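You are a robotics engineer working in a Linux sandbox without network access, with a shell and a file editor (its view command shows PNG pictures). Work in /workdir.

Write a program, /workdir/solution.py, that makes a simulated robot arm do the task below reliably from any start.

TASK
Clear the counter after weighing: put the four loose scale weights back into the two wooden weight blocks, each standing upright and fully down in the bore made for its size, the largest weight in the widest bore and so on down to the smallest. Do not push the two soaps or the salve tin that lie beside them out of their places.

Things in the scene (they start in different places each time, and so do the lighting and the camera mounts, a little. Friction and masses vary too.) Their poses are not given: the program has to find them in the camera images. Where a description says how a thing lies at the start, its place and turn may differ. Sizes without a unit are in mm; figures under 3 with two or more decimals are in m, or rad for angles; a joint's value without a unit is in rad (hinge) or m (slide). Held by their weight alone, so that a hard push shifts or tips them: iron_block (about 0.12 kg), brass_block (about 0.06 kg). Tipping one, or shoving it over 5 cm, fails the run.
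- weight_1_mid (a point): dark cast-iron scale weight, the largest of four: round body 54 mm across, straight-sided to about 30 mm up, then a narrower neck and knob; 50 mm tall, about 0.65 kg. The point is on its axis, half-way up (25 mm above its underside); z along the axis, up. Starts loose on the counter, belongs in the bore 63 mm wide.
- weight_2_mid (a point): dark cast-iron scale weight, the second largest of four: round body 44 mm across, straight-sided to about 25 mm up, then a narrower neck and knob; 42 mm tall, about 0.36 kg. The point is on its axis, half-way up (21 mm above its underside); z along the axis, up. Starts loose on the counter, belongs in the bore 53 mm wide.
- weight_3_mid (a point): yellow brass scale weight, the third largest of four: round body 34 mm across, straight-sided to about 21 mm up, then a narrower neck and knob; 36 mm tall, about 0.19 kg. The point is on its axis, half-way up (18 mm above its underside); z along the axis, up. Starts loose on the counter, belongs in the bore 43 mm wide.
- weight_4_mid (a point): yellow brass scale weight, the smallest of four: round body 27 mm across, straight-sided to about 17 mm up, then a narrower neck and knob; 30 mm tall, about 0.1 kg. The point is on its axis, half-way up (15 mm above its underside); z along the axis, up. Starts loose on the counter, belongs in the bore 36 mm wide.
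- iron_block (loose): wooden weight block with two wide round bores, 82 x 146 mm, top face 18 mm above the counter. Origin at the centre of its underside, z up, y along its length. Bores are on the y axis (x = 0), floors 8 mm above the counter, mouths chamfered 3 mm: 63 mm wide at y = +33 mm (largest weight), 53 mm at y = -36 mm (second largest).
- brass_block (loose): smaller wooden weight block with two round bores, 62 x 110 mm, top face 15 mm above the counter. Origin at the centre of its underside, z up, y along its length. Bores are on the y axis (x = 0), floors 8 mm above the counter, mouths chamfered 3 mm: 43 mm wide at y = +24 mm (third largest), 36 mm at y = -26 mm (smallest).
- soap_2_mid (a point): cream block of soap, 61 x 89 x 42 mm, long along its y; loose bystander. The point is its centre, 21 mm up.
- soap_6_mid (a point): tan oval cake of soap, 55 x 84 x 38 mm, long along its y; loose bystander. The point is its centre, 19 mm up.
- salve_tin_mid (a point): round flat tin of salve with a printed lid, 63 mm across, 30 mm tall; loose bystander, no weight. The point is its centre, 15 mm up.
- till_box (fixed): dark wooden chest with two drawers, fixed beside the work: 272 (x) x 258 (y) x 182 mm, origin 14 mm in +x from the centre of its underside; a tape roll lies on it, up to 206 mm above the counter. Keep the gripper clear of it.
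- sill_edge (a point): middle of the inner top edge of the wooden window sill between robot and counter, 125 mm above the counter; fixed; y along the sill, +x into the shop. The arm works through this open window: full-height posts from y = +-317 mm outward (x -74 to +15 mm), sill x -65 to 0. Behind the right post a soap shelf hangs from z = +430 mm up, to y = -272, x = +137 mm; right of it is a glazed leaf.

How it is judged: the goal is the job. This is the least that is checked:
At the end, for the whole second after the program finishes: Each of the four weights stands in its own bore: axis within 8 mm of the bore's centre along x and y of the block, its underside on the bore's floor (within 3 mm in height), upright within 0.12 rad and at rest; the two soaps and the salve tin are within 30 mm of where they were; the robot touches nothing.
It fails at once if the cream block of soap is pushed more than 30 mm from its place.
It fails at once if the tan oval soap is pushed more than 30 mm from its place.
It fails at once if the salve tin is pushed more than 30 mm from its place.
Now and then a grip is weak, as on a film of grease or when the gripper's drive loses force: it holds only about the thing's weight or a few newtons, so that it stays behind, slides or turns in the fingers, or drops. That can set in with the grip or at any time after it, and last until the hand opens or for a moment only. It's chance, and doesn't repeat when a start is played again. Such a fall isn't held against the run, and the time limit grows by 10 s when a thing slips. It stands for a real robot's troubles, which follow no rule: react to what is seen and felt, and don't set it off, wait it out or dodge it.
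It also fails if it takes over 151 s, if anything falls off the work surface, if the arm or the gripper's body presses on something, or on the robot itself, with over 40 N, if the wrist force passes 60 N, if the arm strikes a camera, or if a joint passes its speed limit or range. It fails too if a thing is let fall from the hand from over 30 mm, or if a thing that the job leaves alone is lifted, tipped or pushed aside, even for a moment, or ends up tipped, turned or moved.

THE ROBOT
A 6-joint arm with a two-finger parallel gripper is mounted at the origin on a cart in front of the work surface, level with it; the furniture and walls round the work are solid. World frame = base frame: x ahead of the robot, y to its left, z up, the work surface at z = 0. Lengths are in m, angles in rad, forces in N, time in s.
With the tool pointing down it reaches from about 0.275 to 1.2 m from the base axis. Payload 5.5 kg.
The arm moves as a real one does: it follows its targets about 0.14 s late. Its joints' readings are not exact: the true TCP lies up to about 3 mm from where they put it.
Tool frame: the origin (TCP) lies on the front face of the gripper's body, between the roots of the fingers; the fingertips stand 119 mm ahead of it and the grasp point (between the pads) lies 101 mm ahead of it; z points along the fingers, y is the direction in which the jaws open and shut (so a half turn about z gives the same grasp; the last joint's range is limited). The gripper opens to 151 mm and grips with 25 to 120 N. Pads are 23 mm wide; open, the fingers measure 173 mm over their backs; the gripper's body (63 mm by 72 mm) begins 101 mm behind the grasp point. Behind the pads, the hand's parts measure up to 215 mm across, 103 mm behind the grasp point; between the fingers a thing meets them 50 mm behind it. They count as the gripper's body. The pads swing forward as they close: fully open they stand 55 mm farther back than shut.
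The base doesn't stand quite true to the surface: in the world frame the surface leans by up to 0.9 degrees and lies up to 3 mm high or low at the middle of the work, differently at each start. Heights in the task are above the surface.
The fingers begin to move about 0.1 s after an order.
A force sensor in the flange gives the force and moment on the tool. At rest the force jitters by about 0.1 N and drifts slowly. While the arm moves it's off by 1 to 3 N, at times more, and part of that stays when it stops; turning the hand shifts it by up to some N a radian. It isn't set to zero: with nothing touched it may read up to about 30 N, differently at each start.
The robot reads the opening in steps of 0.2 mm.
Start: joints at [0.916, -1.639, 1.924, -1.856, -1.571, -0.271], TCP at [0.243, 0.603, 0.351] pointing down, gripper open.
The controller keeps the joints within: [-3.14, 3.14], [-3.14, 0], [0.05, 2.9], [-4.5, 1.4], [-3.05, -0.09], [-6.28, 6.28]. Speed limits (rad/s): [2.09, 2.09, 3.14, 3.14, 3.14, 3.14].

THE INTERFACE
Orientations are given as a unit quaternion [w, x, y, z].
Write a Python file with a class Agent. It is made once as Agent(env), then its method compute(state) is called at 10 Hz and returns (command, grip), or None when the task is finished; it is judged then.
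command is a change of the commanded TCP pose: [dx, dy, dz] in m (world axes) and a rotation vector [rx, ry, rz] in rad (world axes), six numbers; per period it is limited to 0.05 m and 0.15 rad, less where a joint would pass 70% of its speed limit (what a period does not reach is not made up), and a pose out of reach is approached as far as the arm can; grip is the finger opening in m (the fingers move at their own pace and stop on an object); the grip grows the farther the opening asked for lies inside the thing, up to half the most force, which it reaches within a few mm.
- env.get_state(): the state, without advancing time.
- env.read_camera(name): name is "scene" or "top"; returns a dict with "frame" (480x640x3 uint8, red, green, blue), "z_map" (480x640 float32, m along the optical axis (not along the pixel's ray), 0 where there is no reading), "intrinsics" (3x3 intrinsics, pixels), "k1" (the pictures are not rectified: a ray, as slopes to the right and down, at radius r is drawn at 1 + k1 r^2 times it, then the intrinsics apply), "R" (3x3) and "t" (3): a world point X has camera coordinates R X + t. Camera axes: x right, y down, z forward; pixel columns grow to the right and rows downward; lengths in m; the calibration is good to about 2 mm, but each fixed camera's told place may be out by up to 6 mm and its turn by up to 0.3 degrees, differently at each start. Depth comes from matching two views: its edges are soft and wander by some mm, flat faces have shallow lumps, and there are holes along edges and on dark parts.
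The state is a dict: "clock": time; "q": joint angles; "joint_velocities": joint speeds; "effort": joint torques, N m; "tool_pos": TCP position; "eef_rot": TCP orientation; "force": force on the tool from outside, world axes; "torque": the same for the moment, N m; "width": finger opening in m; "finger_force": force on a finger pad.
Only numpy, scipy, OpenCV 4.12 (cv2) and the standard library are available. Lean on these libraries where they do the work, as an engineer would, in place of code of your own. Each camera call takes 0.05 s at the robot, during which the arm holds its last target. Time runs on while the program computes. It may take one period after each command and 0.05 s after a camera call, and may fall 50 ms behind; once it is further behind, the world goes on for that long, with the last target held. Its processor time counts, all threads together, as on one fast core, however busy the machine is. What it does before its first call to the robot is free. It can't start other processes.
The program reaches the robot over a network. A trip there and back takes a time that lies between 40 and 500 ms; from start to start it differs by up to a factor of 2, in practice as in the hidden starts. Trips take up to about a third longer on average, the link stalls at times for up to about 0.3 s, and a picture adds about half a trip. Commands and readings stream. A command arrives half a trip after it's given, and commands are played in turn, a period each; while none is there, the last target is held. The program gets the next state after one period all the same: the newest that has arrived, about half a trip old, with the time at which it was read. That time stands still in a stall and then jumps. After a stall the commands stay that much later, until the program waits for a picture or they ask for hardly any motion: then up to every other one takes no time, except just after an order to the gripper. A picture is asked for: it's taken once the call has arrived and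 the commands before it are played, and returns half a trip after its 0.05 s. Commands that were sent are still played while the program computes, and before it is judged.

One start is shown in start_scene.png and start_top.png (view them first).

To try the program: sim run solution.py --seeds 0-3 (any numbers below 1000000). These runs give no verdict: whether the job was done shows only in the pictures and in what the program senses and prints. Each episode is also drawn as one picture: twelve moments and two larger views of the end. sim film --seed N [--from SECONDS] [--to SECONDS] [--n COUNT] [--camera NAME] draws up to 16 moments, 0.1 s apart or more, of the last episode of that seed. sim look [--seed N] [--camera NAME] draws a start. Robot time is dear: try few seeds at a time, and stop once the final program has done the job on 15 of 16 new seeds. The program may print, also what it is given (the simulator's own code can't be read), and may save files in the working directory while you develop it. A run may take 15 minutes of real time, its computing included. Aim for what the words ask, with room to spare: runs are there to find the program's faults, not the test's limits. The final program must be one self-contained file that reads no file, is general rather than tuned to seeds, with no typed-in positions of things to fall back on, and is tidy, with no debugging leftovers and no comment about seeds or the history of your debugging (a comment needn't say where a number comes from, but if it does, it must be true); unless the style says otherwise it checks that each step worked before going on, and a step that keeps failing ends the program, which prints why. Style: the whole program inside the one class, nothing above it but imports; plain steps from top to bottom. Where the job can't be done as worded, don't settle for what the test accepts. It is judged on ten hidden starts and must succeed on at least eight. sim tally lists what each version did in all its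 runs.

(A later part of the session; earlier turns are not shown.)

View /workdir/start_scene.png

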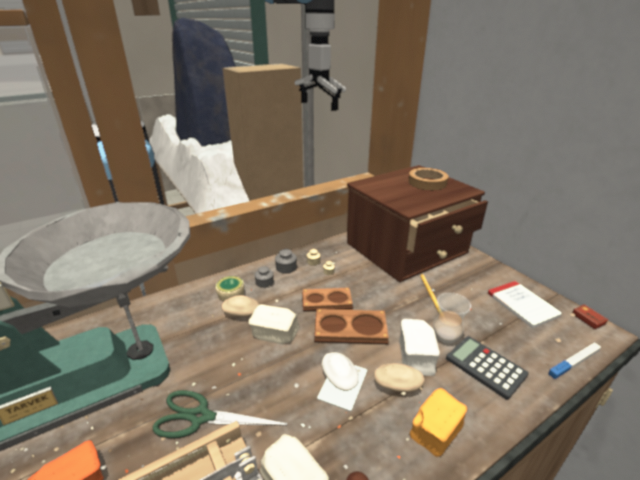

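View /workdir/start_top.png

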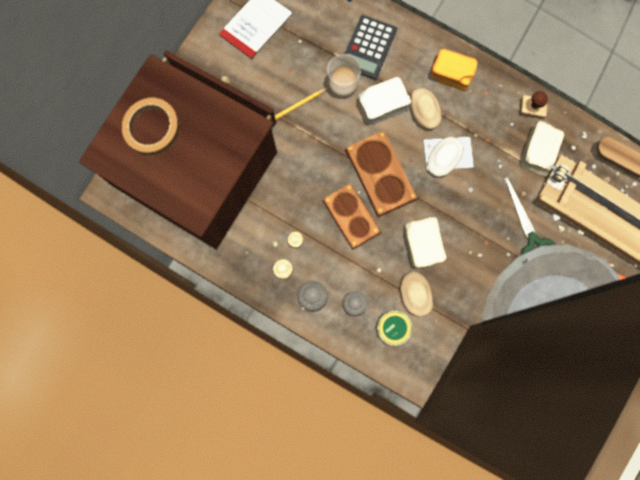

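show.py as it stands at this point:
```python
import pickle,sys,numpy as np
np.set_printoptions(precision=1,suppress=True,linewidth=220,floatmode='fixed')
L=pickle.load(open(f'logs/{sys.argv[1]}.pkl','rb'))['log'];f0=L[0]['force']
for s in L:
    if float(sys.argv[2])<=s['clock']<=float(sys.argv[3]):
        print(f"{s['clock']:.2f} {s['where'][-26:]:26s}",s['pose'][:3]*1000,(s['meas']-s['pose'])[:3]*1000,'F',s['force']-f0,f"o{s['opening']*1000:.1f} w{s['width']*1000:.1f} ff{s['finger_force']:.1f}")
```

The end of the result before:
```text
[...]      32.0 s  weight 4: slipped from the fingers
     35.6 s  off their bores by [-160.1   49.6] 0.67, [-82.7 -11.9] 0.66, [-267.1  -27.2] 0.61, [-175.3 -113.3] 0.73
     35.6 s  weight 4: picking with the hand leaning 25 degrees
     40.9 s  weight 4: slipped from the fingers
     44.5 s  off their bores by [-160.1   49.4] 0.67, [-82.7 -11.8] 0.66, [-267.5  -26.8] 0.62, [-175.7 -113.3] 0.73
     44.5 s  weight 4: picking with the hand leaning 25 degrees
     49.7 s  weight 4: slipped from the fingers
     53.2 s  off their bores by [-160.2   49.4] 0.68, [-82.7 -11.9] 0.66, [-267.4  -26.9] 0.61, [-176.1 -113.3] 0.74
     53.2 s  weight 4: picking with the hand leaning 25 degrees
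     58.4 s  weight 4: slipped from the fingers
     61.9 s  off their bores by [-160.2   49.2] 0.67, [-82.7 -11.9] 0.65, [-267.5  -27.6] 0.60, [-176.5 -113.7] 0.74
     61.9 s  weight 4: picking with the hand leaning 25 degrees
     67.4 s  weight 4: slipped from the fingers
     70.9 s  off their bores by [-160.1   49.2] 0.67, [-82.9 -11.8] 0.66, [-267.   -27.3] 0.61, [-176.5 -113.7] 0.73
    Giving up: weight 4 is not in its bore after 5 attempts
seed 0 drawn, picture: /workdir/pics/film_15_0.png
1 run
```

```bash
cd /workdir; python3 show.py 081975058 8 33.5
```

View /workdir/pics/film_15_0.png

```text
8.03 calibrate/move             [87.6 53.2 17.1] [ 0.0  0.0 15.7] F [ 3.6 -2.1  0.1] o78.0 w78.0 ff0.0
8.14 calibrate/move             [87.6 53.2 13.0] [ 0.0  0.0 14.6] F [ 3.2 -1.9  0.4] o78.0 w78.0 ff0.0
8.24 calibrate/move             [87.6 53.2  9.3] [ 0.0  0.0 13.6] F [ 3.2 -2.1  0.6] o78.0 w78.0 ff0.0
8.34 calibrate/move             [87.6 53.2  6.1] [-0.0  0.0 12.3] F [ 3.2 -2.3  1.1] o78.0 w78.0 ff0.0
8.43 calibrate/move             [87.6 53.2  3.5] [-0.0  0.0 11.1] F [ 3.1 -2.4  0.3] o78.0 w78.0 ff0.0
8.53 calibrate/move             [87.6 53.2  1.5] [-0.0  0.0  9.2] F [ 3.8 -1.3 -0.2] o78.0 w78.0 ff0.0
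8.63 calibrate/move             [87.6 53.2  0.3] [-0.0  0.0  7.1] F [ 3.5 -2.5 -0.6] o78.0 w78.0 ff0.0
8.73 calibrate/move             [87.6 53.2 -0.2] [-0.0  0.0  4.7] F [ 4.2 -1.8  0.3] o78.0 w78.0 ff0.0
8.84 calibrate/feel_down/settle [87.6 53.2 -0.2] [-0.0  0.0  2.4] F [ 3.5 -1.7  0.0] o78.0 w78.0 ff0.0
8.93 calibrate/feel_down/settle [87.6 53.2 -0.2] [-0.1 -0.0  1.0] F [ 3.0 -1.9  0.1] o78.0 w78.0 ff0.0
9.04 calibrate/feel_down        [87.6 53.2 -0.6] [-0.1 -0.0  0.7] F [ 3.2 -2.2  0.2] o78.0 w78.0 ff0.0
9.12 calibrate/feel_down        [87.6 53.2 -1.0] [-0.0  0.0  0.9] F [ 3.1 -2.1  0.4] o78.0 w78.0 ff0.0
9.24 calibrate/feel_down        [87.6 53.2 -1.4] [-0.0  0.0  1.2] F [ 3.0 -2.2  0.3] o78.0 w78.0 ff0.0
9.34 calibrate/feel_down        [87.6 53.2 -1.8] [-0.0  0.1  1.3] F [ 3.5 -2.0  0.3] o78.0 w78.0 ff0.0
9.43 calibrate/feel_down        [87.6 53.2 -2.2] [-0.0  0.0  1.4] F [ 3.2 -2.1  0.3] o78.0 w78.0 ff0.0
9.54 calibrate/feel_down        [87.6 53.2 -2.6] [-0.0  0.0  1.3] F [ 3.5 -2.2 -0.2] o78.0 w78.0 ff0.0
9.64 calibrate/feel_down        [87.6 53.2 -3.0] [-0.0  0.0  1.4] F [ 3.7 -2.5  0.2] o78.0 w78.0 ff0.0
9.74 calibrate/feel_down        [87.6 53.2 -3.4] [0.0 0.0 1.5] F [ 3.0 -2.4  0.2] o78.0 w78.0 ff0.0
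9.84 calibrate/feel_down        [87.6 53.2 -3.8] [-0.0  0.0  1.5] F [ 3.6 -2.6  0.5] o78.0 w78.0 ff0.0
9.94 calibrate/feel_down        [87.6 53.2 -4.2] [-0.0 -0.0  1.5] F [ 3.6 -2.4  0.4] o78.0 w78.0 ff0.0
10.04 calibrate/feel_down        [87.6 53.2 -4.6] [-0.0  0.0  1.5] F [ 3.1 -2.4  0.5] o78.0 w78.0 ff0.0
10.12 calibrate/feel_down        [87.6 53.2 -4.9] [0.0 0.0 1.5] F [ 3.6 -1.9  0.4] o78.0 w78.0 ff0.0
10.23 calibrate/feel_down        [87.6 53.2 -5.3] [-0.0  0.0  1.5] F [ 3.5 -2.3  0.4] o78.0 w78.0 ff0.0
10.34 calibrate/feel_down        [87.6 53.2 -5.7] [-0.0  0.0  1.4] F [ 3.6 -2.4  0.4] o78.0 w78.0 ff0.0
10.43 calibrate/feel_down        [87.6 53.2 -6.1] [-0.0  0.0  1.5] F [ 3.7 -2.3  0.3] o78.0 w78.0 ff0.0
10.54 calibrate/feel_down        [87.6 53.2 -6.5] [-0.0  0.0  1.4] F [ 3.7 -2.0  0.4] o78.0 w78.0 ff0.0
10.63 calibrate/feel_down        [87.6 53.2 -6.9] [0.0 0.0 1.5] F [ 3.8 -2.2  0.6] o78.0 w78.0 ff0.0
10.72 calibrate/feel_down        [87.6 53.2 -7.2] [0.0 0.0 1.5] F [ 3.5 -2.2  0.5] o78.0 w78.0 ff0.0
10.84 calibrate/feel_down        [87.6 53.2 -7.6] [-0.0  0.0  1.4] F [ 3.6 -1.9  0.5] o78.0 w78.0 ff0.0
10.94 calibrate/feel_down        [87.6 53.2 -8.0] [0.0 0.0 1.4] F [ 3.6 -2.0  0.4] o78.0 w78.0 ff0.0
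11.03 calibrate/feel_down        [87.6 53.2 -8.4] [0.0 0.0 1.5] F [ 3.5 -1.8  0.4] o78.0 w78.0 ff0.0
11.14 calibrate/feel_down        [87.6 53.2 -8.8] [-0.0  0.0  1.4] F [ 3.0 -2.1  0.4] o78.0 w78.0 ff0.0
11.24 calibrate/feel_down        [87.6 53.2 -9.2] [0.0 0.0 1.5] F [ 3.4 -2.0 -0.3] o78.0 w78.0 ff0.0
11.34 calibrate/feel_down        [87.6 53.2 -9.6] [-0.0  0.0  1.5] F [ 3.1 -1.8 -0.4] o78.0 w78.0 ff0.0
11.44 calibrate/feel_down        [ 87.6  53.2 -10.0] [-0.0  0.0  1.4] F [ 3.2 -2.1 -0.3] o78.0 w78.0 ff0.0
11.53 calibrate/feel_down        [ 87.6  53.2 -10.4] [-0.0  0.0  1.5] F [ 3.2 -2.0 -0.2] o78.0 w78.0 ff0.0
11.63 calibrate/feel_down        [ 87.6  53.2 -10.8] [-0.0  0.0  1.5] F [ 3.0 -2.0  0.5] o78.0 w78.0 ff0.0
11.74 calibrate/feel_down        [ 87.6  53.2 -11.2] [-0.0  0.0  1.4] F [ 3.6 -2.1 -0.0] o78.0 w78.0 ff0.0
11.83 calibrate/feel_down        [ 87.6  53.2 -11.6] [-0.0  0.0  1.5] F [ 3.6 -1.9 -0.2] o78.0 w78.0 ff0.0
11.94 calibrate/feel_down        [ 87.6  53.2 -12.0] [0.0 0.0 1.5] F [ 4.0 -1.6 -0.0] o78.0 w78.0 ff0.0
12.03 calibrate/feel_down        [ 87.6  53.2 -12.3] [0.0 0.1 1.5] F [ 3.7 -2.2 -0.4] o78.0 w78.0 ff0.0
12.14 calibrate/feel_down        [ 87.6  53.2 -12.7] [0.0 0.0 1.4] F [ 3.9 -1.9 -0.2] o78.0 w78.0 ff0.0
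12.24 calibrate/feel_down        [ 87.6  53.2 -13.1] [0.0 0.0 1.4] F [ 3.8 -1.7 -0.2] o78.0 w78.0 ff0.0
12.33 calibrate/feel_down        [ 87.6  53.2 -13.5] [-0.0  0.0  1.5] F [ 3.7 -1.4  0.4] o78.0 w78.0 ff0.0
12.43 calibrate/feel_down        [ 87.6  53.2 -13.9] [-0.0  0.0  1.5] F [ 3.3 -1.5  0.1] o78.0 w78.0 ff0.0
12.54 calibrate/feel_down        [ 87.6  53.2 -14.3] [-0.0  0.0  1.5] F [ 3.8 -1.7  0.1] o78.0 w78.0 ff0.0
12.64 calibrate/feel_down        [ 87.6  53.2 -14.7] [-0.0  0.0  1.5] F [ 3.7 -1.6  0.4] o78.0 w78.0 ff0.0
12.74 calibrate/feel_down        [ 87.6  53.2 -15.1] [-0.0  0.0  1.5] F [ 3.8 -1.7  0.3] o78.0 w78.0 ff0.0
12.84 calibrate/feel_down        [ 87.6  53.2 -15.5] [-0.0  0.0  1.4] F [ 3.9 -1.6  0.4] o78.0 w78.0 ff0.0
12.93 calibrate/feel_down        [ 87.6  53.2 -15.9] [-0.0  0.0  1.5] F [ 3.9 -1.8  0.1] o78.0 w78.0 ff0.0
13.04 calibrate/feel_down        [ 87.6  53.2 -16.3] [-0.0  0.0  1.4] F [ 4.0 -1.9  0.5] o78.0 w78.0 ff0.0
13.13 calibrate/feel_down        [ 87.6  53.2 -16.7] [ 0.0 -0.0  1.5] F [ 3.8 -1.8  0.7] o78.0 w78.0 ff0.0
13.24 calibrate/feel_down        [ 87.6  53.2 -17.1] [-0.0  0.0  1.5] F [ 3.8 -2.0  0.3] o78.0 w78.0 ff0.0
13.33 calibrate/move             [87.6 53.2 -8.9] [ 0.1  0.0 -1.3] F [-2.2 -2.4 11.3] o78.0 w78.0 ff5.6
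13.43 calibrate/move             [87.6 53.2 -5.8] [ 0.2  0.1 -4.5] F [-10.0  -2.5  25.3] o78.0 w78.0 ff12.4
13.53 calibrate/move             [87.6 53.2 -1.7] [ 0.3  0.1 -8.7] F [-15.4  -2.4  34.9] o78.0 w78.0 ff17.4
13.63 calibrate/move             [87.6 53.2  2.4] [ -0.0   0.0 -12.2] F [ 3.3 -2.4 -0.5] o78.0 w78.0 ff0.0
13.74 calibrate/move             [87.6 53.2  5.6] [ -0.1  -0.0 -13.0] F [ 3.9 -2.0 -0.4] o78.0 w78.0 ff0.0
13.83 calibrate/move             [87.6 53.2  6.8] [ -0.0  -0.0 -11.1] F [ 2.9 -2.2 -0.4] o78.0 w78.0 ff0.0
13.93 calibrate/settle           [87.6 53.2  6.8] [-0.0 -0.0 -7.6] F [ 3.1 -2.4 -0.1] o78.0 w78.0 ff0.0
14.04 calibrate/settle           [87.6 53.2  6.8] [ 0.0  0.0 -3.4] F [ 3.4 -1.3 -0.1] o78.0 w78.0 ff0.0
14.14 calibrate/settle           [87.6 53.2  6.8] [ 0.1  0.1 -1.1] F [ 3.6 -1.5 -0.5] o78.0 w78.0 ff0.0
14.24 calibrate/jaws             [87.6 53.2  6.8] [ 0.1  0.1 -0.2] F [ 3.4 -1.8 -0.0] o74.0 w78.0 ff0.0
14.33 calibrate/jaws             [87.6 53.2  6.8] [ 0.0  0.0 -0.0] F [ 3.4 -1.9 -0.3] o70.0 w78.0 ff0.0
14.43 calibrate/jaws             [87.6 53.2  6.8] [-0.0  0.0 -0.0] F [ 3.4 -2.3 -0.6] o66.0 w78.0 ff0.0
14.54 calibrate/jaws             [87.6 53.2  6.8] [-0.0  0.0 -0.0] F [ 3.3 -2.1 -0.3] o62.0 w74.1 ff0.0
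14.64 calibrate/jaws             [87.6 53.2  6.8] [-0.0  0.0 -0.0] F [ 3.3 -2.2 -0.5] o58.0 w70.1 ff0.0
14.73 calibrate/jaws             [87.6 53.2  6.8] [-0.0  0.0  0.0] F [ 3.5 -1.9 -0.3] o54.6 w66.1 ff0.0
14.82 calibrate/jaws             [87.6 53.2  6.8] [-0.0  0.0  0.0] F [ 3.4 -1.9 -0.3] o54.6 w62.2 ff0.0
14.94 calibrate/jaws             [87.6 53.2  6.8] [-0.0  0.0  0.0] F [ 3.3 -2.2 -0.3] o54.6 w58.0 ff0.0
15.03 calibrate/jaws             [87.6 53.2  6.8] [-0.0  0.0  0.0] F [ 3.3 -2.1 -0.3] o54.6 w54.7 ff0.0
15.14 calibrate/jaws             [87.6 53.2  6.8] [0.0 0.0 0.0] F [ 3.3 -1.9 -0.5] o69.6 w54.5 ff0.0
15.22 calibrate/jaws             [87.6 53.2  6.8] [-0.0  0.0  0.0] F [ 3.4 -2.0 -0.4] o70.0 w54.5 ff0.0
15.33 calibrate/jaws             [87.6 53.2  6.8] [-0.0  0.0 -0.0] F [ 3.5 -1.9 -0.3] o70.0 w54.5 ff0.0
15.42 calibrate/jaws             [87.6 53.2  6.8] [-0.0  0.0  0.0] F [ 2.9 -2.1 -0.2] o70.0 w61.0 ff0.0
15.53 calibrate/jaws             [87.6 53.2  6.8] [0.0 0.0 0.0] F [ 3.3 -2.1 -0.4] o70.0 w69.9 ff0.0
15.63 calibrate/rise/move        [87.6 53.2 11.1] [-0.0  0.0 -4.2] F [ 3.5 -2.0 -0.5] o70.0 w70.1 ff0.0
15.74 calibrate/rise/move        [87.6 53.2 22.8] [ -0.0   0.0 -16.0] F [ 3.4 -2.1 -0.4] o70.0 w70.1 ff0.0
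15.84 calibrate/rise/move        [87.6 53.2 40.3] [ -0.1   0.0 -33.3] F [ 3.3 -1.9 -1.0] o70.0 w70.1 ff0.0
15.94 calibrate/rise/move        [87.6 53.2 61.9] [ -0.2  -0.1 -52.6] F [ 3.7 -1.2 -1.8] o70.0 w70.1 ff0.0
16.03 calibrate/rise/move        [87.6 53.2 85.9] [ -0.2  -0.2 -70.0] F [ 4.3 -2.1 -1.4] o70.0 w70.1 ff0.0
16.14 calibrate/rise/move        [ 87.6  53.2 110.9] [ -0.2  -0.1 -80.4] F [ 4.1 -1.9 -1.6] o70.0 w70.1 ff0.0
16.24 calibrate/rise/move        [ 87.6  53.2 134.9] [  0.1   0.0 -85.7] F [ 4.0 -2.4 -1.2] o70.0 w70.1 ff0.0
16.34 calibrate/rise/move        [ 87.6  53.2 156.6] [  0.2   0.1 -85.1] F [ 4.2 -2.9 -0.6] o70.0 w70.1 ff0.0
16.40 calibrate/rise/move        [ 87.6  53.2 174.0] [  0.3   0.2 -88.7] F [ 2.5 -2.8 -0.4] o70.0 w70.1 ff0.0
16.54 calibrate/rise/move        [ 87.6  53.2 185.7] [  0.5   0.3 -65.9] F [ 3.3 -1.3 -0.0] o70.0 w70.1 ff0.0
16.63 calibrate/rise/move        [ 87.6  53.2 190.0] [  0.5   0.3 -49.1] F [ 3.7 -1.4 -0.0] o70.0 w70.1 ff0.0
16.73 calibrate/approach/move    [ 87.8  52.6 190.0] [  0.3   0.9 -29.0] F [ 3.7 -1.0  1.3] o68.0 w70.1 ff0.0
16.84 calibrate/approach/move    [ 88.4  50.8 190.0] [ -0.4   2.6 -12.5] F [ 4.3 -1.7  1.4] o68.0 w70.1 ff0.0
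16.93 calibrate/approach/move    [ 89.3  48.0 190.0] [-1.3  5.4 -4.9] F [ 4.1 -2.3  0.4] o68.0 w70.1 ff0.0
17.02 calibrate/approach/move    [ 90.5  44.3 190.0] [-2.6  8.8 -1.2] F [ 3.5 -1.9  0.5] o68.0 w68.1 ff0.0
17.14 calibrate/approach/move    [ 92.1  39.7 190.0] [-3.9 12.0 -0.1] F [ 3.5 -1.0  0.2] o68.0 w68.1 ff0.0
17.24 calibrate/approach/move    [ 93.8  34.4 190.0] [-5.0 15.1 -0.0] F [ 3.2 -1.8 -0.2] o68.0 w68.1 ff0.0
17.33 calibrate/approach/move    [ 95.8  28.5 190.0] [-6.0 18.2  0.0] F [ 3.2 -1.3 -0.7] o68.0 w68.1 ff0.0
17.44 calibrate/approach/move    [ 97.9  22.1 190.0] [-6.7 20.3  0.0] F [ 2.4 -1.7 -1.2] o68.0 w68.1 ff0.0
17.54 calibrate/approach/move    [100.2  15.2 190.0] [-7.4 22.3 -0.0] F [ 2.6  0.1 -1.2] o68.0 w68.1 ff0.0
17.64 calibrate/approach/move    [102.5   8.1 190.0] [-7.9 24.0  0.0] F [ 2.9 -0.1 -1.2] o68.0 w68.1 ff0.0
17.74 calibrate/approach/move    [105.0   0.7 190.0] [-8.3 25.3 -0.0] F [ 0.4 -0.2 -0.5] o68.0 w68.1 ff0.0
17.83 calibrate/approach/move    [107.5  -6.8 190.0] [-8.8 26.7 -0.1] F [ 1.4  0.6 -0.8] o68.0 w68.1 ff0.0
17.93 calibrate/approach/move    [109.9 -14.3 190.0] [-9.2 27.9 -0.1] F [ 0.8  0.8 -0.5] o68.0 w68.1 ff0.0
18.04 calibrate/approach/move    [112.4 -21.7 190.0] [-8.9 26.8 -0.1] F [ 0.1  0.6 -0.8] o68.0 w68.1 ff0.0
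18.14 calibrate/approach/move    [114.7 -28.8 190.0] [-8.8 26.6 -0.1] F [-1.9  0.2 -1.1] o68.0 w68.1 ff0.0
18.23 calibrate/approach/move    [117.0 -35.7 190.0] [-8.8 26.6 -0.2] F [-2.2 -0.8 -1.7] o68.0 w68.1 ff0.0
18.33 calibrate/approach/move    [119.1 -42.1 190.0] [-8.4 25.7 -0.1] F [-1.7 -0.0 -1.0] o68.0 w68.1 ff0.0
18.38 calibrate/approach/move    [121.1 -48.1 190.0] [-9.4 28.6 -0.1] F [-2.0  1.0 -0.4] o68.0 w68.1 ff0.0
18.54 calibrate/approach/move    [122.9 -53.3 190.0] [-7.2 22.1 -0.1] F [-4.0  0.2 -1.3] o68.0 w68.1 ff0.0
18.63 calibrate/approach/move    [124.4 -57.9 190.0] [-6.7 20.5 -0.1] F [-4.4  0.2 -2.7] o68.0 w68.1 ff0.0
18.74 calibrate/approach/move    [125.6 -61.6 190.0] [-5.7 17.4 -0.1] F [-5.0 -1.1 -1.4] o68.0 w68.1 ff0.0
18.84 calibrate/approach/move    [126.5 -64.4 190.0] [-4.8 14.6 -0.1] F [-5.7 -0.7 -2.7] o68.0 w68.1 ff0.0
18.93 calibrate/approach/move    [127.1 -66.2 190.0] [-3.9 11.7 -0.0] F [-5.2 -1.2 -3.1] o68.0 w68.1 ff0.0
19.04 calibrate/approach/move    [127.3 -66.8 190.0] [-2.6  7.7 -0.1] F [-5.9 -2.7 -2.6] o68.0 w68.1 ff0.0
19.12 calibrate/approach/move    [127.3 -66.8 184.9] [-1.7  4.8  5.1] F [-6.5 -2.8 -2.2] o68.0 w68.1 ff0.0
19.23 calibrate/approach/move    [127.3 -66.8 171.3] [-0.7  2.1 18.7] F [-6.7 -2.0 -2.2] o68.0 w68.1 ff0.0
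19.33 calibrate/approach/move    [127.3 -66.8 152.2] [-0.3  0.7 37.7] F [-7.1 -3.0 -2.9] o68.0 w68.1 ff0.0
19.43 calibrate/approach/move    [127.3 -66.8 130.3] [ 0.0  0.2 57.2] F [-6.3 -2.4 -1.3] o68.0 w68.1 ff0.0
19.53 calibrate/approach/move    [127.3 -66.8 108.4] [ 0.3  0.2 70.9] F [-6.0 -2.7 -0.8] o68.0 w68.1 ff0.0
19.64 calibrate/approach/move    [127.3 -66.8  89.2] [ 0.4  0.4 73.8] F [-6.3 -1.9 -1.3] o68.0 w68.1 ff0.0
19.73 calibrate/approach/move    [127.3 -66.8  75.7] [ 0.5  0.4 71.0] F [-6.6 -2.5 -1.7] o68.0 w68.1 ff0.0
19.84 calibrate/approach/move    [127.3 -66.8  70.6] [ 0.5  0.3 51.2] F [-6.9 -3.1 -3.5] o68.0 w68.1 ff0.0
19.93 calibrate/move             [127.3 -66.8  70.1] [ 0.3  0.3 33.0] F [-6.4 -2.8 -3.4] o68.0 w68.1 ff0.0
20.03 calibrate/move             [127.3 -66.8  68.6] [ 0.0  0.1 17.5] F [-6.3 -2.8 -3.9] o68.0 w68.1 ff0.0
20.14 calibrate/move             [127.3 -66.8  66.3] [-0.2 -0.1  8.8] F [-6.0 -3.2 -3.7] o68.0 w68.1 ff0.0
20.24 calibrate/move             [127.3 -66.8  63.4] [-0.2 -0.1  7.8] F [-6.3 -3.0 -2.9] o68.0 w68.1 ff0.0
20.32 calibrate/move             [127.3 -66.8  59.8] [-0.1 -0.0  9.9] F [-5.8 -2.8 -2.5] o68.0 w68.1 ff0.0
20.44 calibrate/move             [127.3 -66.8  55.8] [ 0.0  0.0 11.8] F [-5.5 -2.7 -2.2] o68.0 w68.1 ff0.0
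20.54 calibrate/move             [127.3 -66.8  51.4] [ 0.0  0.1 13.7] F [-5.6 -2.9 -2.0] o68.0 w68.1 ff0.0
20.64 calibrate/move             [127.3 -66.8  46.8] [ 0.0  0.1 15.1] F [-5.4 -3.3 -2.8] o68.0 w68.1 ff0.0
20.74 calibrate/move             [127.3 -66.8  42.1] [ 0.0  0.0 16.1] F [-6.5 -2.8 -2.4] o68.0 w68.1 ff0.0
20.82 calibrate/move             [127.3 -66.8  37.3] [ 0.0  0.0 17.8] F [-6.5 -2.9 -2.2] o68.0 w68.1 ff0.0
20.93 calibrate/move             [127.3 -66.8  32.7] [ 0.0  0.1 17.7] F [-6.7 -2.8 -3.4] o68.0 w68.1 ff0.0
21.04 calibrate/move             [127.3 -66.8  28.3] [ 0.0  0.1 16.6] F [-6.4 -3.0 -2.4] o68.0 w68.1 ff0.0
21.14 calibrate/move             [127.3 -66.8  24.3] [ 0.0  0.0 16.0] F [-6.0 -2.3 -2.2] o68.0 w68.1 ff0.0
21.23 calibrate/move             [127.3 -66.8  20.8] [ 0.0  0.0 15.6] F [-5.3 -2.9 -1.8] o68.0 w68.1 ff0.0
21.34 calibrate/move             [127.3 -66.8  17.8] [-0.0  0.0 13.3] F [-6.0 -2.7 -2.0] o68.0 w68.1 ff0.0
21.43 calibrate/move             [127.3 -66.8  15.5] [-0.0  0.0 12.0] F [-5.4 -1.9 -2.6] o68.0 w68.1 ff0.0
21.53 calibrate/move             [127.3 -66.8  14.1] [0.0 0.1 9.3] F [-6.5 -2.2 -2.6] o68.0 w68.1 ff0.0
21.64 calibrate/move             [127.3 -66.8  13.6] [-0.0  0.0  6.2] F [-5.9 -2.2 -3.2] o68.0 w68.1 ff0.0
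21.74 calibrate/settle           [127.3 -66.8  13.6] [-0.1 -0.0  3.5] F [-5.9 -2.4 -2.7] o68.0 w68.1 ff0.0
21.84 calibrate/settle           [127.3 -66.8  13.6] [-0.1 -0.0  1.5] F [-5.6 -2.3 -2.2] o68.0 w68.1 ff0.0
21.94 calibrate/settle           [127.3 -66.8  13.6] [-0.0  0.0  0.5] F [-6.0 -2.4 -2.0] o68.0 w68.1 ff0.0
22.04 calibrate/jaws             [127.3 -66.8  13.6] [-0.1 -0.0  0.1] F [-6.2 -2.5 -2.2] o64.0 w68.1 ff0.0
22.14 calibrate/jaws             [127.3 -66.8  13.6] [-0.0  0.0  0.0] F [-6.0 -2.5 -2.0] o60.0 w68.1 ff0.0
22.15 calibrate/jaws             [127.3 -66.8  13.6] [-0.0  0.0  0.0] F [-6.4 -2.4 -2.3] o56.0 w68.1 ff0.0
22.15 calibrate/jaws             [127.3 -66.8  13.6] [-0.0  0.0  0.0] F [-6.4 -2.4 -2.3] o52.0 w68.1 ff0.0
22.43 calibrate/jaws             [127.3 -66.8  13.6] [-0.0  0.0  0.0] F [-5.9 -2.4 -2.0] o48.0 w64.0 ff0.0
22.53 calibrate/jaws             [127.3 -66.8  13.6] [-0.0  0.0  0.0] F [-6.0 -2.5 -2.3] o44.6 w60.4 ff0.0
22.64 calibrate/jaws             [127.3 -66.8  13.6] [-0.0  0.0  0.0] F [-6.2 -2.6 -2.3] o44.6 w56.2 ff0.0
22.74 calibrate/jaws             [127.3 -66.8  13.6] [-0.0  0.0  0.0] F [-6.1 -2.7 -2.0] o44.6 w52.3 ff0.0
22.84 calibrate/jaws             [127.3 -66.8  13.6] [-0.0  0.0  0.0] F [-6.0 -2.6 -2.2] o44.6 w48.3 ff0.0
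22.94 calibrate/jaws             [127.3 -66.8  13.6] [-0.0 -0.0  0.0] F [-6.1 -2.7 -2.1] o44.6 w44.8 ff0.0
23.03 calibrate/jaws             [127.3 -66.8  13.6] [-0.0 -0.0  0.0] F [-6.2 -2.9 -2.1] o59.6 w44.6 ff0.0
23.12 calibrate/jaws             [127.3 -66.8  13.6] [-0.0  0.0  0.0] F [-6.3 -3.0 -1.8] o60.0 w44.6 ff0.0
23.23 calibrate/jaws             [127.3 -66.8  13.6] [0.0 0.0 0.0] F [-6.1 -3.0 -1.9] o60.0 w44.6 ff0.0
23.33 calibrate/jaws             [127.3 -66.8  13.6] [-0.0  0.0  0.0] F [-6.2 -2.8 -2.1] o60.0 w44.6 ff0.0
23.43 calibrate/jaws             [127.3 -66.8  13.6] [-0.0  0.1  0.0] F [-5.9 -2.9 -2.0] o60.0 w48.5 ff0.0
23.53 calibrate/jaws             [127.3 -66.8  13.6] [-0.0  0.0  0.0] F [-6.2 -2.7 -2.1] o60.0 w60.0 ff0.0
23.64 calibrate/rise/move        [127.3 -66.8  17.7] [ 0.0  0.0 -4.1] F [-6.1 -3.0 -2.0] o60.0 w60.0 ff0.0
23.72 calibrate/rise/move        [127.3 -66.8  28.9] [  0.0   0.0 -15.3] F [-6.2 -2.7 -2.1] o60.0 w60.0 ff0.0
23.81 calibrate/rise/move        [127.3 -66.8  45.8] [ -0.0   0.0 -32.2] F [-6.3 -2.9 -2.1] o60.0 w60.0 ff0.0
23.94 calibrate/rise/move        [127.3 -66.8  66.6] [ -0.0   0.0 -53.0] F [-5.7 -2.7 -2.1] o60.0 w60.0 ff0.0
24.04 calibrate/rise/move        [127.3 -66.8  89.8] [ -0.1  -0.1 -74.8] F [-5.9 -2.6 -3.7] o60.0 w60.0 ff0.0
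24.06 calibrate/rise/move        [127.3 -66.8 113.8] [ -0.1  -0.1 -98.3] F [-6.1 -2.9 -4.6] o60.0 w60.0 ff0.0
24.06 calibrate/rise/move        [127.3 -66.8 137.0] [  -0.1   -0.1 -121.4] F [-6.1 -2.9 -4.6] o60.0 w60.0 ff0.0
24.34 calibrate/rise/move        [127.3 -66.8 157.8] [   0.1    0.1 -108.4] F [-6.1 -3.6 -1.7] o60.0 w60.0 ff0.0
24.44 calibrate/rise/move        [127.3 -66.8 174.6] [   0.3    0.3 -110.3] F [-7.1 -3.4 -4.0] o60.0 w60.0 ff0.0
24.50 calibrate/rise/move        [127.3 -66.8 185.9] [   0.1    0.1 -111.8] F [-6.6 -3.3 -4.6] o60.0 w60.0 ff0.0
24.63 calibrate/rise/move        [127.3 -66.8 190.0] [  0.4   0.3 -86.9] F [-6.4 -2.2 -3.1] o60.0 w60.0 ff0.0
24.73 calibrate/park/move        [123.9 -64.5 190.0] [  3.9  -1.9 -63.8] F [-7.3 -3.1 -2.6] o60.0 w60.0 ff0.0
24.82 calibrate/park/move        [114.5 -58.4 190.0] [ 13.4  -8.1 -43.8] F [-6.1 -2.7 -3.7] o60.0 w60.0 ff0.0
24.93 calibrate/park/move        [100.4 -49.1 190.0] [ 27.3 -17.3 -23.7] F [-5.9 -1.9 -2.3] o60.0 w60.0 ff0.0
25.03 calibrate/park/move        [ 83.0 -37.7 190.0] [ 44.7 -28.8 -10.2] F [-5.7 -2.7 -2.5] o60.0 w60.0 ff0.0
25.13 calibrate/park/move        [ 63.7 -25.0 190.0] [ 63.6 -41.4  -2.9] F [-5.9 -3.2 -2.3] o60.0 w60.0 ff0.0
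25.24 calibrate/park/move        [ 43.6 -11.8 190.0] [ 80.5 -52.8  -0.7] F [-5.8 -4.9 -2.3] o60.0 w60.0 ff0.0
25.34 calibrate/park/move        [ 24.3   0.9 190.0] [ 92.4 -60.7  -0.4] F [-6.8 -3.6 -3.0] o60.0 w60.0 ff0.0
25.44 calibrate/park/move        [  6.9  12.3 190.0] [ 97.8 -64.0  -0.4] F [-5.8 -2.4 -3.1] o60.0 w60.0 ff0.0
25.54 calibrate/park/move        [ -7.2  21.6 190.0] [ 96.1 -62.6  -0.4] F [-4.5 -2.3 -2.6] o60.0 w60.0 ff0.0
25.63 calibrate/park/move        [-16.6  27.7 190.0] [ 88.9 -57.8  -0.4] F [-5.0 -2.0 -1.9] o60.0 w60.0 ff0.0
25.73 calibrate/park/move        [-20.0  30.0 190.0] [ 72.9 -47.3  -0.4] F [-5.5  0.1 -0.4] o60.0 w60.0 ff0.0
25.78 calibrate/park/settle      [-20.0  30.0 190.0] [ 63.1 -41.0  -0.5] F [-4.0  0.2 -1.0] o60.0 w60.0 ff0.0
25.78 calibrate/park/settle      [-20.0  30.0 190.0] [ 63.1 -41.0  -0.5] F [-4.0  0.2 -1.0] o60.0 w60.0 ff0.0
26.04 calibrate/park/settle      [-20.0  30.0 190.0] [ 19.1 -12.4  -0.2] F [-3.5 -0.7  0.1] o60.0 w60.0 ff0.0
26.12 calibrate/park/settle      [-20.0  30.0 190.0] [ 9.7 -6.3 -0.1] F [-2.4 -0.0  0.2] o60.0 w60.0 ff0.0
26.22 calibrate/park/settle      [-20.0  30.0 190.0] [ 3.5 -2.3 -0.0] F [-3.6  0.6 -0.9] o60.0 w60.0 ff0.0
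26.34 calibrate/park/settle      [-20.0  30.0 190.0] [ 0.6 -0.4  0.0] F [-2.7 -0.2 -0.5] o60.0 w60.0 ff0.0
26.43 transfer/approach/move     [-16.4  28.5 190.0] [-2.5  3.0  0.0] F [-2.8 -0.5 -0.3] o41.0 w60.0 ff0.0
27.41 transfer/approach/move     [ -8.8  19.7 190.0] [-10.3  11.9   0.0] F [-2.9 -0.6  0.2] o41.0 w60.0 ff0.0
27.51 transfer/approach/move     [  2.7   6.3 190.0] [-21.2  24.6   0.0] F [-2.4  0.8  0.3] o41.0 w57.4 ff0.0
27.59 transfer/approach/move     [ 17.3 -10.6 190.0] [-33.8  39.2   0.0] F [-3.0  1.9  0.2] o41.0 w44.4 ff0.0
27.71 transfer/approach/move     [ 34.1 -30.1 190.0] [-43.2  50.2  -0.1] F [-3.1  1.3  0.5] o41.0 w41.0 ff0.0
27.81 transfer/approach/move     [ 52.3 -51.1 190.0] [-50.7  59.0  -0.1] F [-2.1  1.5  0.2] o41.0 w41.0 ff0.0
27.91 transfer/approach/move     [ 70.8 -72.6 190.0] [-55.5  64.7  -0.1] F [-1.2 -0.4 -0.5] o41.0 w41.0 ff0.0
28.01 transfer/approach/move     [ 89.0 -93.6 190.0] [-57.4  67.0  -0.2] F [-1.8  1.3 -1.0] o41.0 w41.0 ff0.0
28.10 transfer/approach/move     [ 105.8 -113.1  190.0] [-58.1  67.9  -0.2] F [-1.3  0.6 -0.5] o41.0 w41.0 ff0.0
28.20 transfer/approach/move     [ 120.4 -130.0  190.0] [-54.5  63.7  -0.2] F [-2.6  0.7 -1.9] o41.0 w41.0 ff0.0
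28.30 transfer/approach/move     [ 131.9 -143.4  190.0] [-48.6  56.8  -0.2] F [-1.8  1.1 -1.4] o41.0 w41.0 ff0.0
28.39 transfer/approach/move     [ 139.5 -152.2  190.0] [-41.1  48.1  -0.2] F [-0.9  0.1 -1.8] o41.0 w41.0 ff0.0
28.42 transfer/approach/move     [ 142.2 -155.3  190.0] [-39.9  46.6  -0.2] F [-2.7 -0.2 -1.1] o41.0 w41.0 ff0.0
28.42 transfer/approach/move     [ 142.2 -155.3  185.1] [-39.9  46.6   4.7] F [-2.7 -0.2 -1.1] o41.0 w41.0 ff0.0
28.71 transfer/approach/move     [ 142.2 -155.3  172.0] [-11.5  13.4  17.9] F [-0.4 -0.0 -2.7] o41.0 w41.0 ff0.0
28.80 transfer/approach/move     [ 142.2 -155.3  153.0] [-10.2  11.9  37.0] F [-1.4  1.0 -2.1] o41.0 w41.0 ff0.0
28.91 transfer/approach/move     [ 142.2 -155.3  130.5] [-5.5  6.5 59.6] F [-0.7 -0.5 -2.4] o41.0 w41.0 ff0.0
29.01 transfer/approach/move     [ 142.2 -155.3  106.8] [-1.8  2.2 82.9] F [ 0.0 -0.6 -1.6] o41.0 w41.0 ff0.0
29.11 transfer/approach/move     [ 142.2 -155.3   84.3] [ -0.2   0.7 102.0] F [-0.8 -0.8 -0.7] o41.0 w41.0 ff0.0
29.20 transfer/approach/move     [ 142.2 -155.3   65.3] [  0.2   0.3 112.3] F [-0.8 -1.3 -1.0] o41.0 w41.0 ff0.0
29.30 transfer/approach/move     [ 142.2 -155.3   52.2] [  0.4   0.3 109.9] F [-1.4 -0.9 -0.7] o41.0 w41.0 ff0.0
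29.41 transfer/approach/move     [ 142.2 -155.3   47.3] [ 0.5  0.3 92.7] F [-1.0 -1.4 -0.9] o41.0 w41.0 ff0.0
29.50 transfer/move              [ 142.2 -155.3   46.1] [ 0.5  0.3 73.0] F [-1.7  0.8 -2.0] o41.0 w41.0 ff0.0
29.61 transfer/move              [ 142.2 -155.3   42.9] [ 0.4  0.2 51.7] F [-0.9  0.9 -4.2] o41.0 w41.0 ff0.0
29.71 transfer/move              [ 142.2 -155.3   38.2] [ 0.2  0.1 36.3] F [-0.6 -0.2 -4.3] o41.0 w41.0 ff0.0
29.80 transfer/move              [ 142.2 -155.3   32.7] [-0.1 -0.0 27.6] F [-0.8  0.2 -3.9] o41.0 w41.0 ff0.0
29.91 transfer/move              [ 142.2 -155.3   26.9] [-0.3 -0.1 23.9] F [-0.6 -0.0 -4.2] o41.0 w41.0 ff0.0
30.00 transfer/move              [ 142.2 -155.3   21.4] [-0.2 -0.1 26.0] F [-0.7 -0.3 -2.8] o41.0 w41.0 ff0.0
30.11 transfer/move              [ 142.2 -155.3   16.7] [ 0.0  0.0 27.4] F [-1.0 -0.9 -1.9] o41.0 w41.0 ff0.0
30.15 transfer/move              [ 142.2 -155.3   13.5] [ 0.1  0.1 29.1] F [-0.9 -0.5 -1.7] o41.0 w41.0 ff0.0
30.15 transfer/move              [ 142.2 -155.3   12.3] [ 0.1  0.1 30.3] F [-0.9 -0.5 -1.7] o41.0 w41.0 ff0.0
30.41 transfer/settle            [ 142.2 -155.3   12.3] [-0.0  0.0 17.2] F [-0.1 -0.7 -2.4] o41.0 w41.0 ff0.0
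30.51 transfer/settle            [ 142.2 -155.3   12.3] [-0.0  0.0 11.6] F [-0.9 -0.4 -2.8] o41.0 w41.0 ff0.0
30.61 transfer/settle            [ 142.2 -155.3   12.3] [-0.0  0.0  6.7] F [-0.4 -0.6 -2.6] o41.0 w41.0 ff0.0
30.70 transfer/settle            [ 142.2 -155.3   12.3] [-0.0  0.0  3.3] F [-0.7 -0.1 -2.4] o41.0 w41.0 ff0.0
30.81 transfer/settle            [ 142.2 -155.3   12.3] [-0.1 -0.0  0.9] F [-0.9 -0.3 -2.0] o41.0 w41.0 ff0.0
30.90 transfer/jaws              [ 142.2 -155.3   12.3] [-0.1 -0.0  0.2] F [-0.7 -0.6 -1.8] o36.0 w41.0 ff0.0
31.00 transfer/jaws              [ 142.2 -155.3   12.3] [-0.0  0.0  0.0] F [-0.9 -0.7 -1.7] o31.0 w41.0 ff0.0
31.09 transfer/jaws              [ 142.2 -155.3   12.3] [-0.0  0.0  0.1] F [-0.6 -0.7 -2.2] o26.0 w41.0 ff0.0
31.20 transfer/jaws              [ 142.2 -155.3   12.3] [-0.0  0.0  0.0] F [-0.6 -0.5 -1.8] o21.0 w36.0 ff0.0
31.31 transfer/jaws              [ 142.2 -155.3   12.3] [-0.0  0.0  0.0] F [-0.4 -0.5 -1.8] o21.0 w31.1 ff0.0
31.40 transfer/jaws              [ 142.2 -155.3   12.3] [0.0 0.0 0.0] F [-1.0 -0.3 -0.1] o21.0 w26.3 ff4.6
31.51 transfer/jaws              [ 142.2 -155.3   12.3] [0.6 0.1 0.5] F [-2.5  0.7  8.2] o21.0 w22.4 ff46.9
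31.60 transfer/jaws              [ 142.2 -155.3   12.3] [0.5 0.1 0.5] F [-2.3  0.4  7.8] o21.0 w22.4 ff46.9
31.71 transfer/jaws              [ 142.2 -155.3   12.3] [0.5 0.1 0.5] F [-2.4  0.5  7.7] o21.0 w22.4 ff46.9
31.81 transfer/jaws              [ 142.2 -155.3   12.3] [0.5 0.1 0.5] F [-2.5  0.7  8.2] o21.0 w22.4 ff46.9
31.82 transfer/jaws              [ 142.2 -155.3   12.3] [0.5 0.1 0.5] F [-2.2  0.5  8.0] o21.0 w22.4 ff46.9
32.00 transfer/jaws              [ 142.2 -155.3   12.3] [0.6 0.1 0.5] F [-2.2  0.5  7.7] o26.0 w22.4 ff46.9
32.11 transfer/jaws              [ 142.2 -155.3   12.3] [0.5 0.1 0.5] F [-2.3  0.5  7.7] o31.0 w22.4 ff46.9
32.21 transfer/jaws              [ 142.2 -155.3   12.3] [0.5 0.1 0.5] F [-2.2  0.5  8.0] o35.0 w22.4 ff46.9
32.30 transfer/jaws              [ 142.2 -155.3   12.3] [0.1 0.1 0.2] F [-0.4 -0.4 -3.2] o35.0 w25.9 ff6.6
32.41 transfer/jaws              [ 142.2 -155.3   12.3] [0.0 0.0 0.1] F [-0.7  0.2 -2.0] o35.0 w30.9 ff0.0
32.51 transfer/jaws              [ 142.2 -155.3   12.3] [0.0 0.0 0.0] F [-0.6 -0.0 -2.2] o35.0 w34.9 ff0.0
32.61 transfer/move              [ 142.2 -155.3   15.4] [-0.0  0.0 -3.1] F [-0.6 -0.2 -2.1] o35.0 w34.9 ff0.0
32.71 transfer/move              [ 142.2 -155.3   22.9] [ -0.0   0.0 -10.5] F [-0.7 -0.0 -2.5] o35.0 w34.9 ff0.0
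32.79 transfer/move              [ 142.2 -155.3   31.8] [ -0.0  -0.0 -19.4] F [-0.9 -0.3 -2.1] o35.0 w34.9 ff0.0
32.91 transfer/move              [ 142.2 -155.3   39.2] [ -0.1  -0.0 -25.4] F [-1.0 -0.4 -3.3] o35.0 w34.9 ff0.0
33.00 transfer/move              [ 142.2 -155.3   42.3] [ -0.1  -0.1 -24.3] F [-0.9 -0.3 -2.8] o35.0 w34.9 ff0.0
33.10 transfer/rise/move         [ 142.2 -155.3   47.4] [ -0.1  -0.0 -22.1] F [-0.9  0.3 -2.4] o35.0 w34.9 ff0.0
33.18 transfer/rise/move         [ 142.2 -155.3   61.0] [  0.0   0.0 -29.1] F [ 0.2 -0.2 -1.8] o35.0 w34.9 ff0.0
33.28 transfer/rise/move         [ 142.2 -155.3   80.6] [  0.2   0.1 -42.3] F [-0.2  0.4 -2.7] o35.0 w34.9 ff0.0
33.41 transfer/rise/move         [ 142.2 -155.3  103.9] [ -0.0   0.0 -59.8] F [-0.3 -0.7 -4.0] o35.0 w34.9 ff0.0
33.49 transfer/rise/move         [ 142.2 -155.3  128.4] [ -0.2  -0.1 -77.4] F [-0.8  0.2 -4.1] o35.0 w34.9 ff0.0
```

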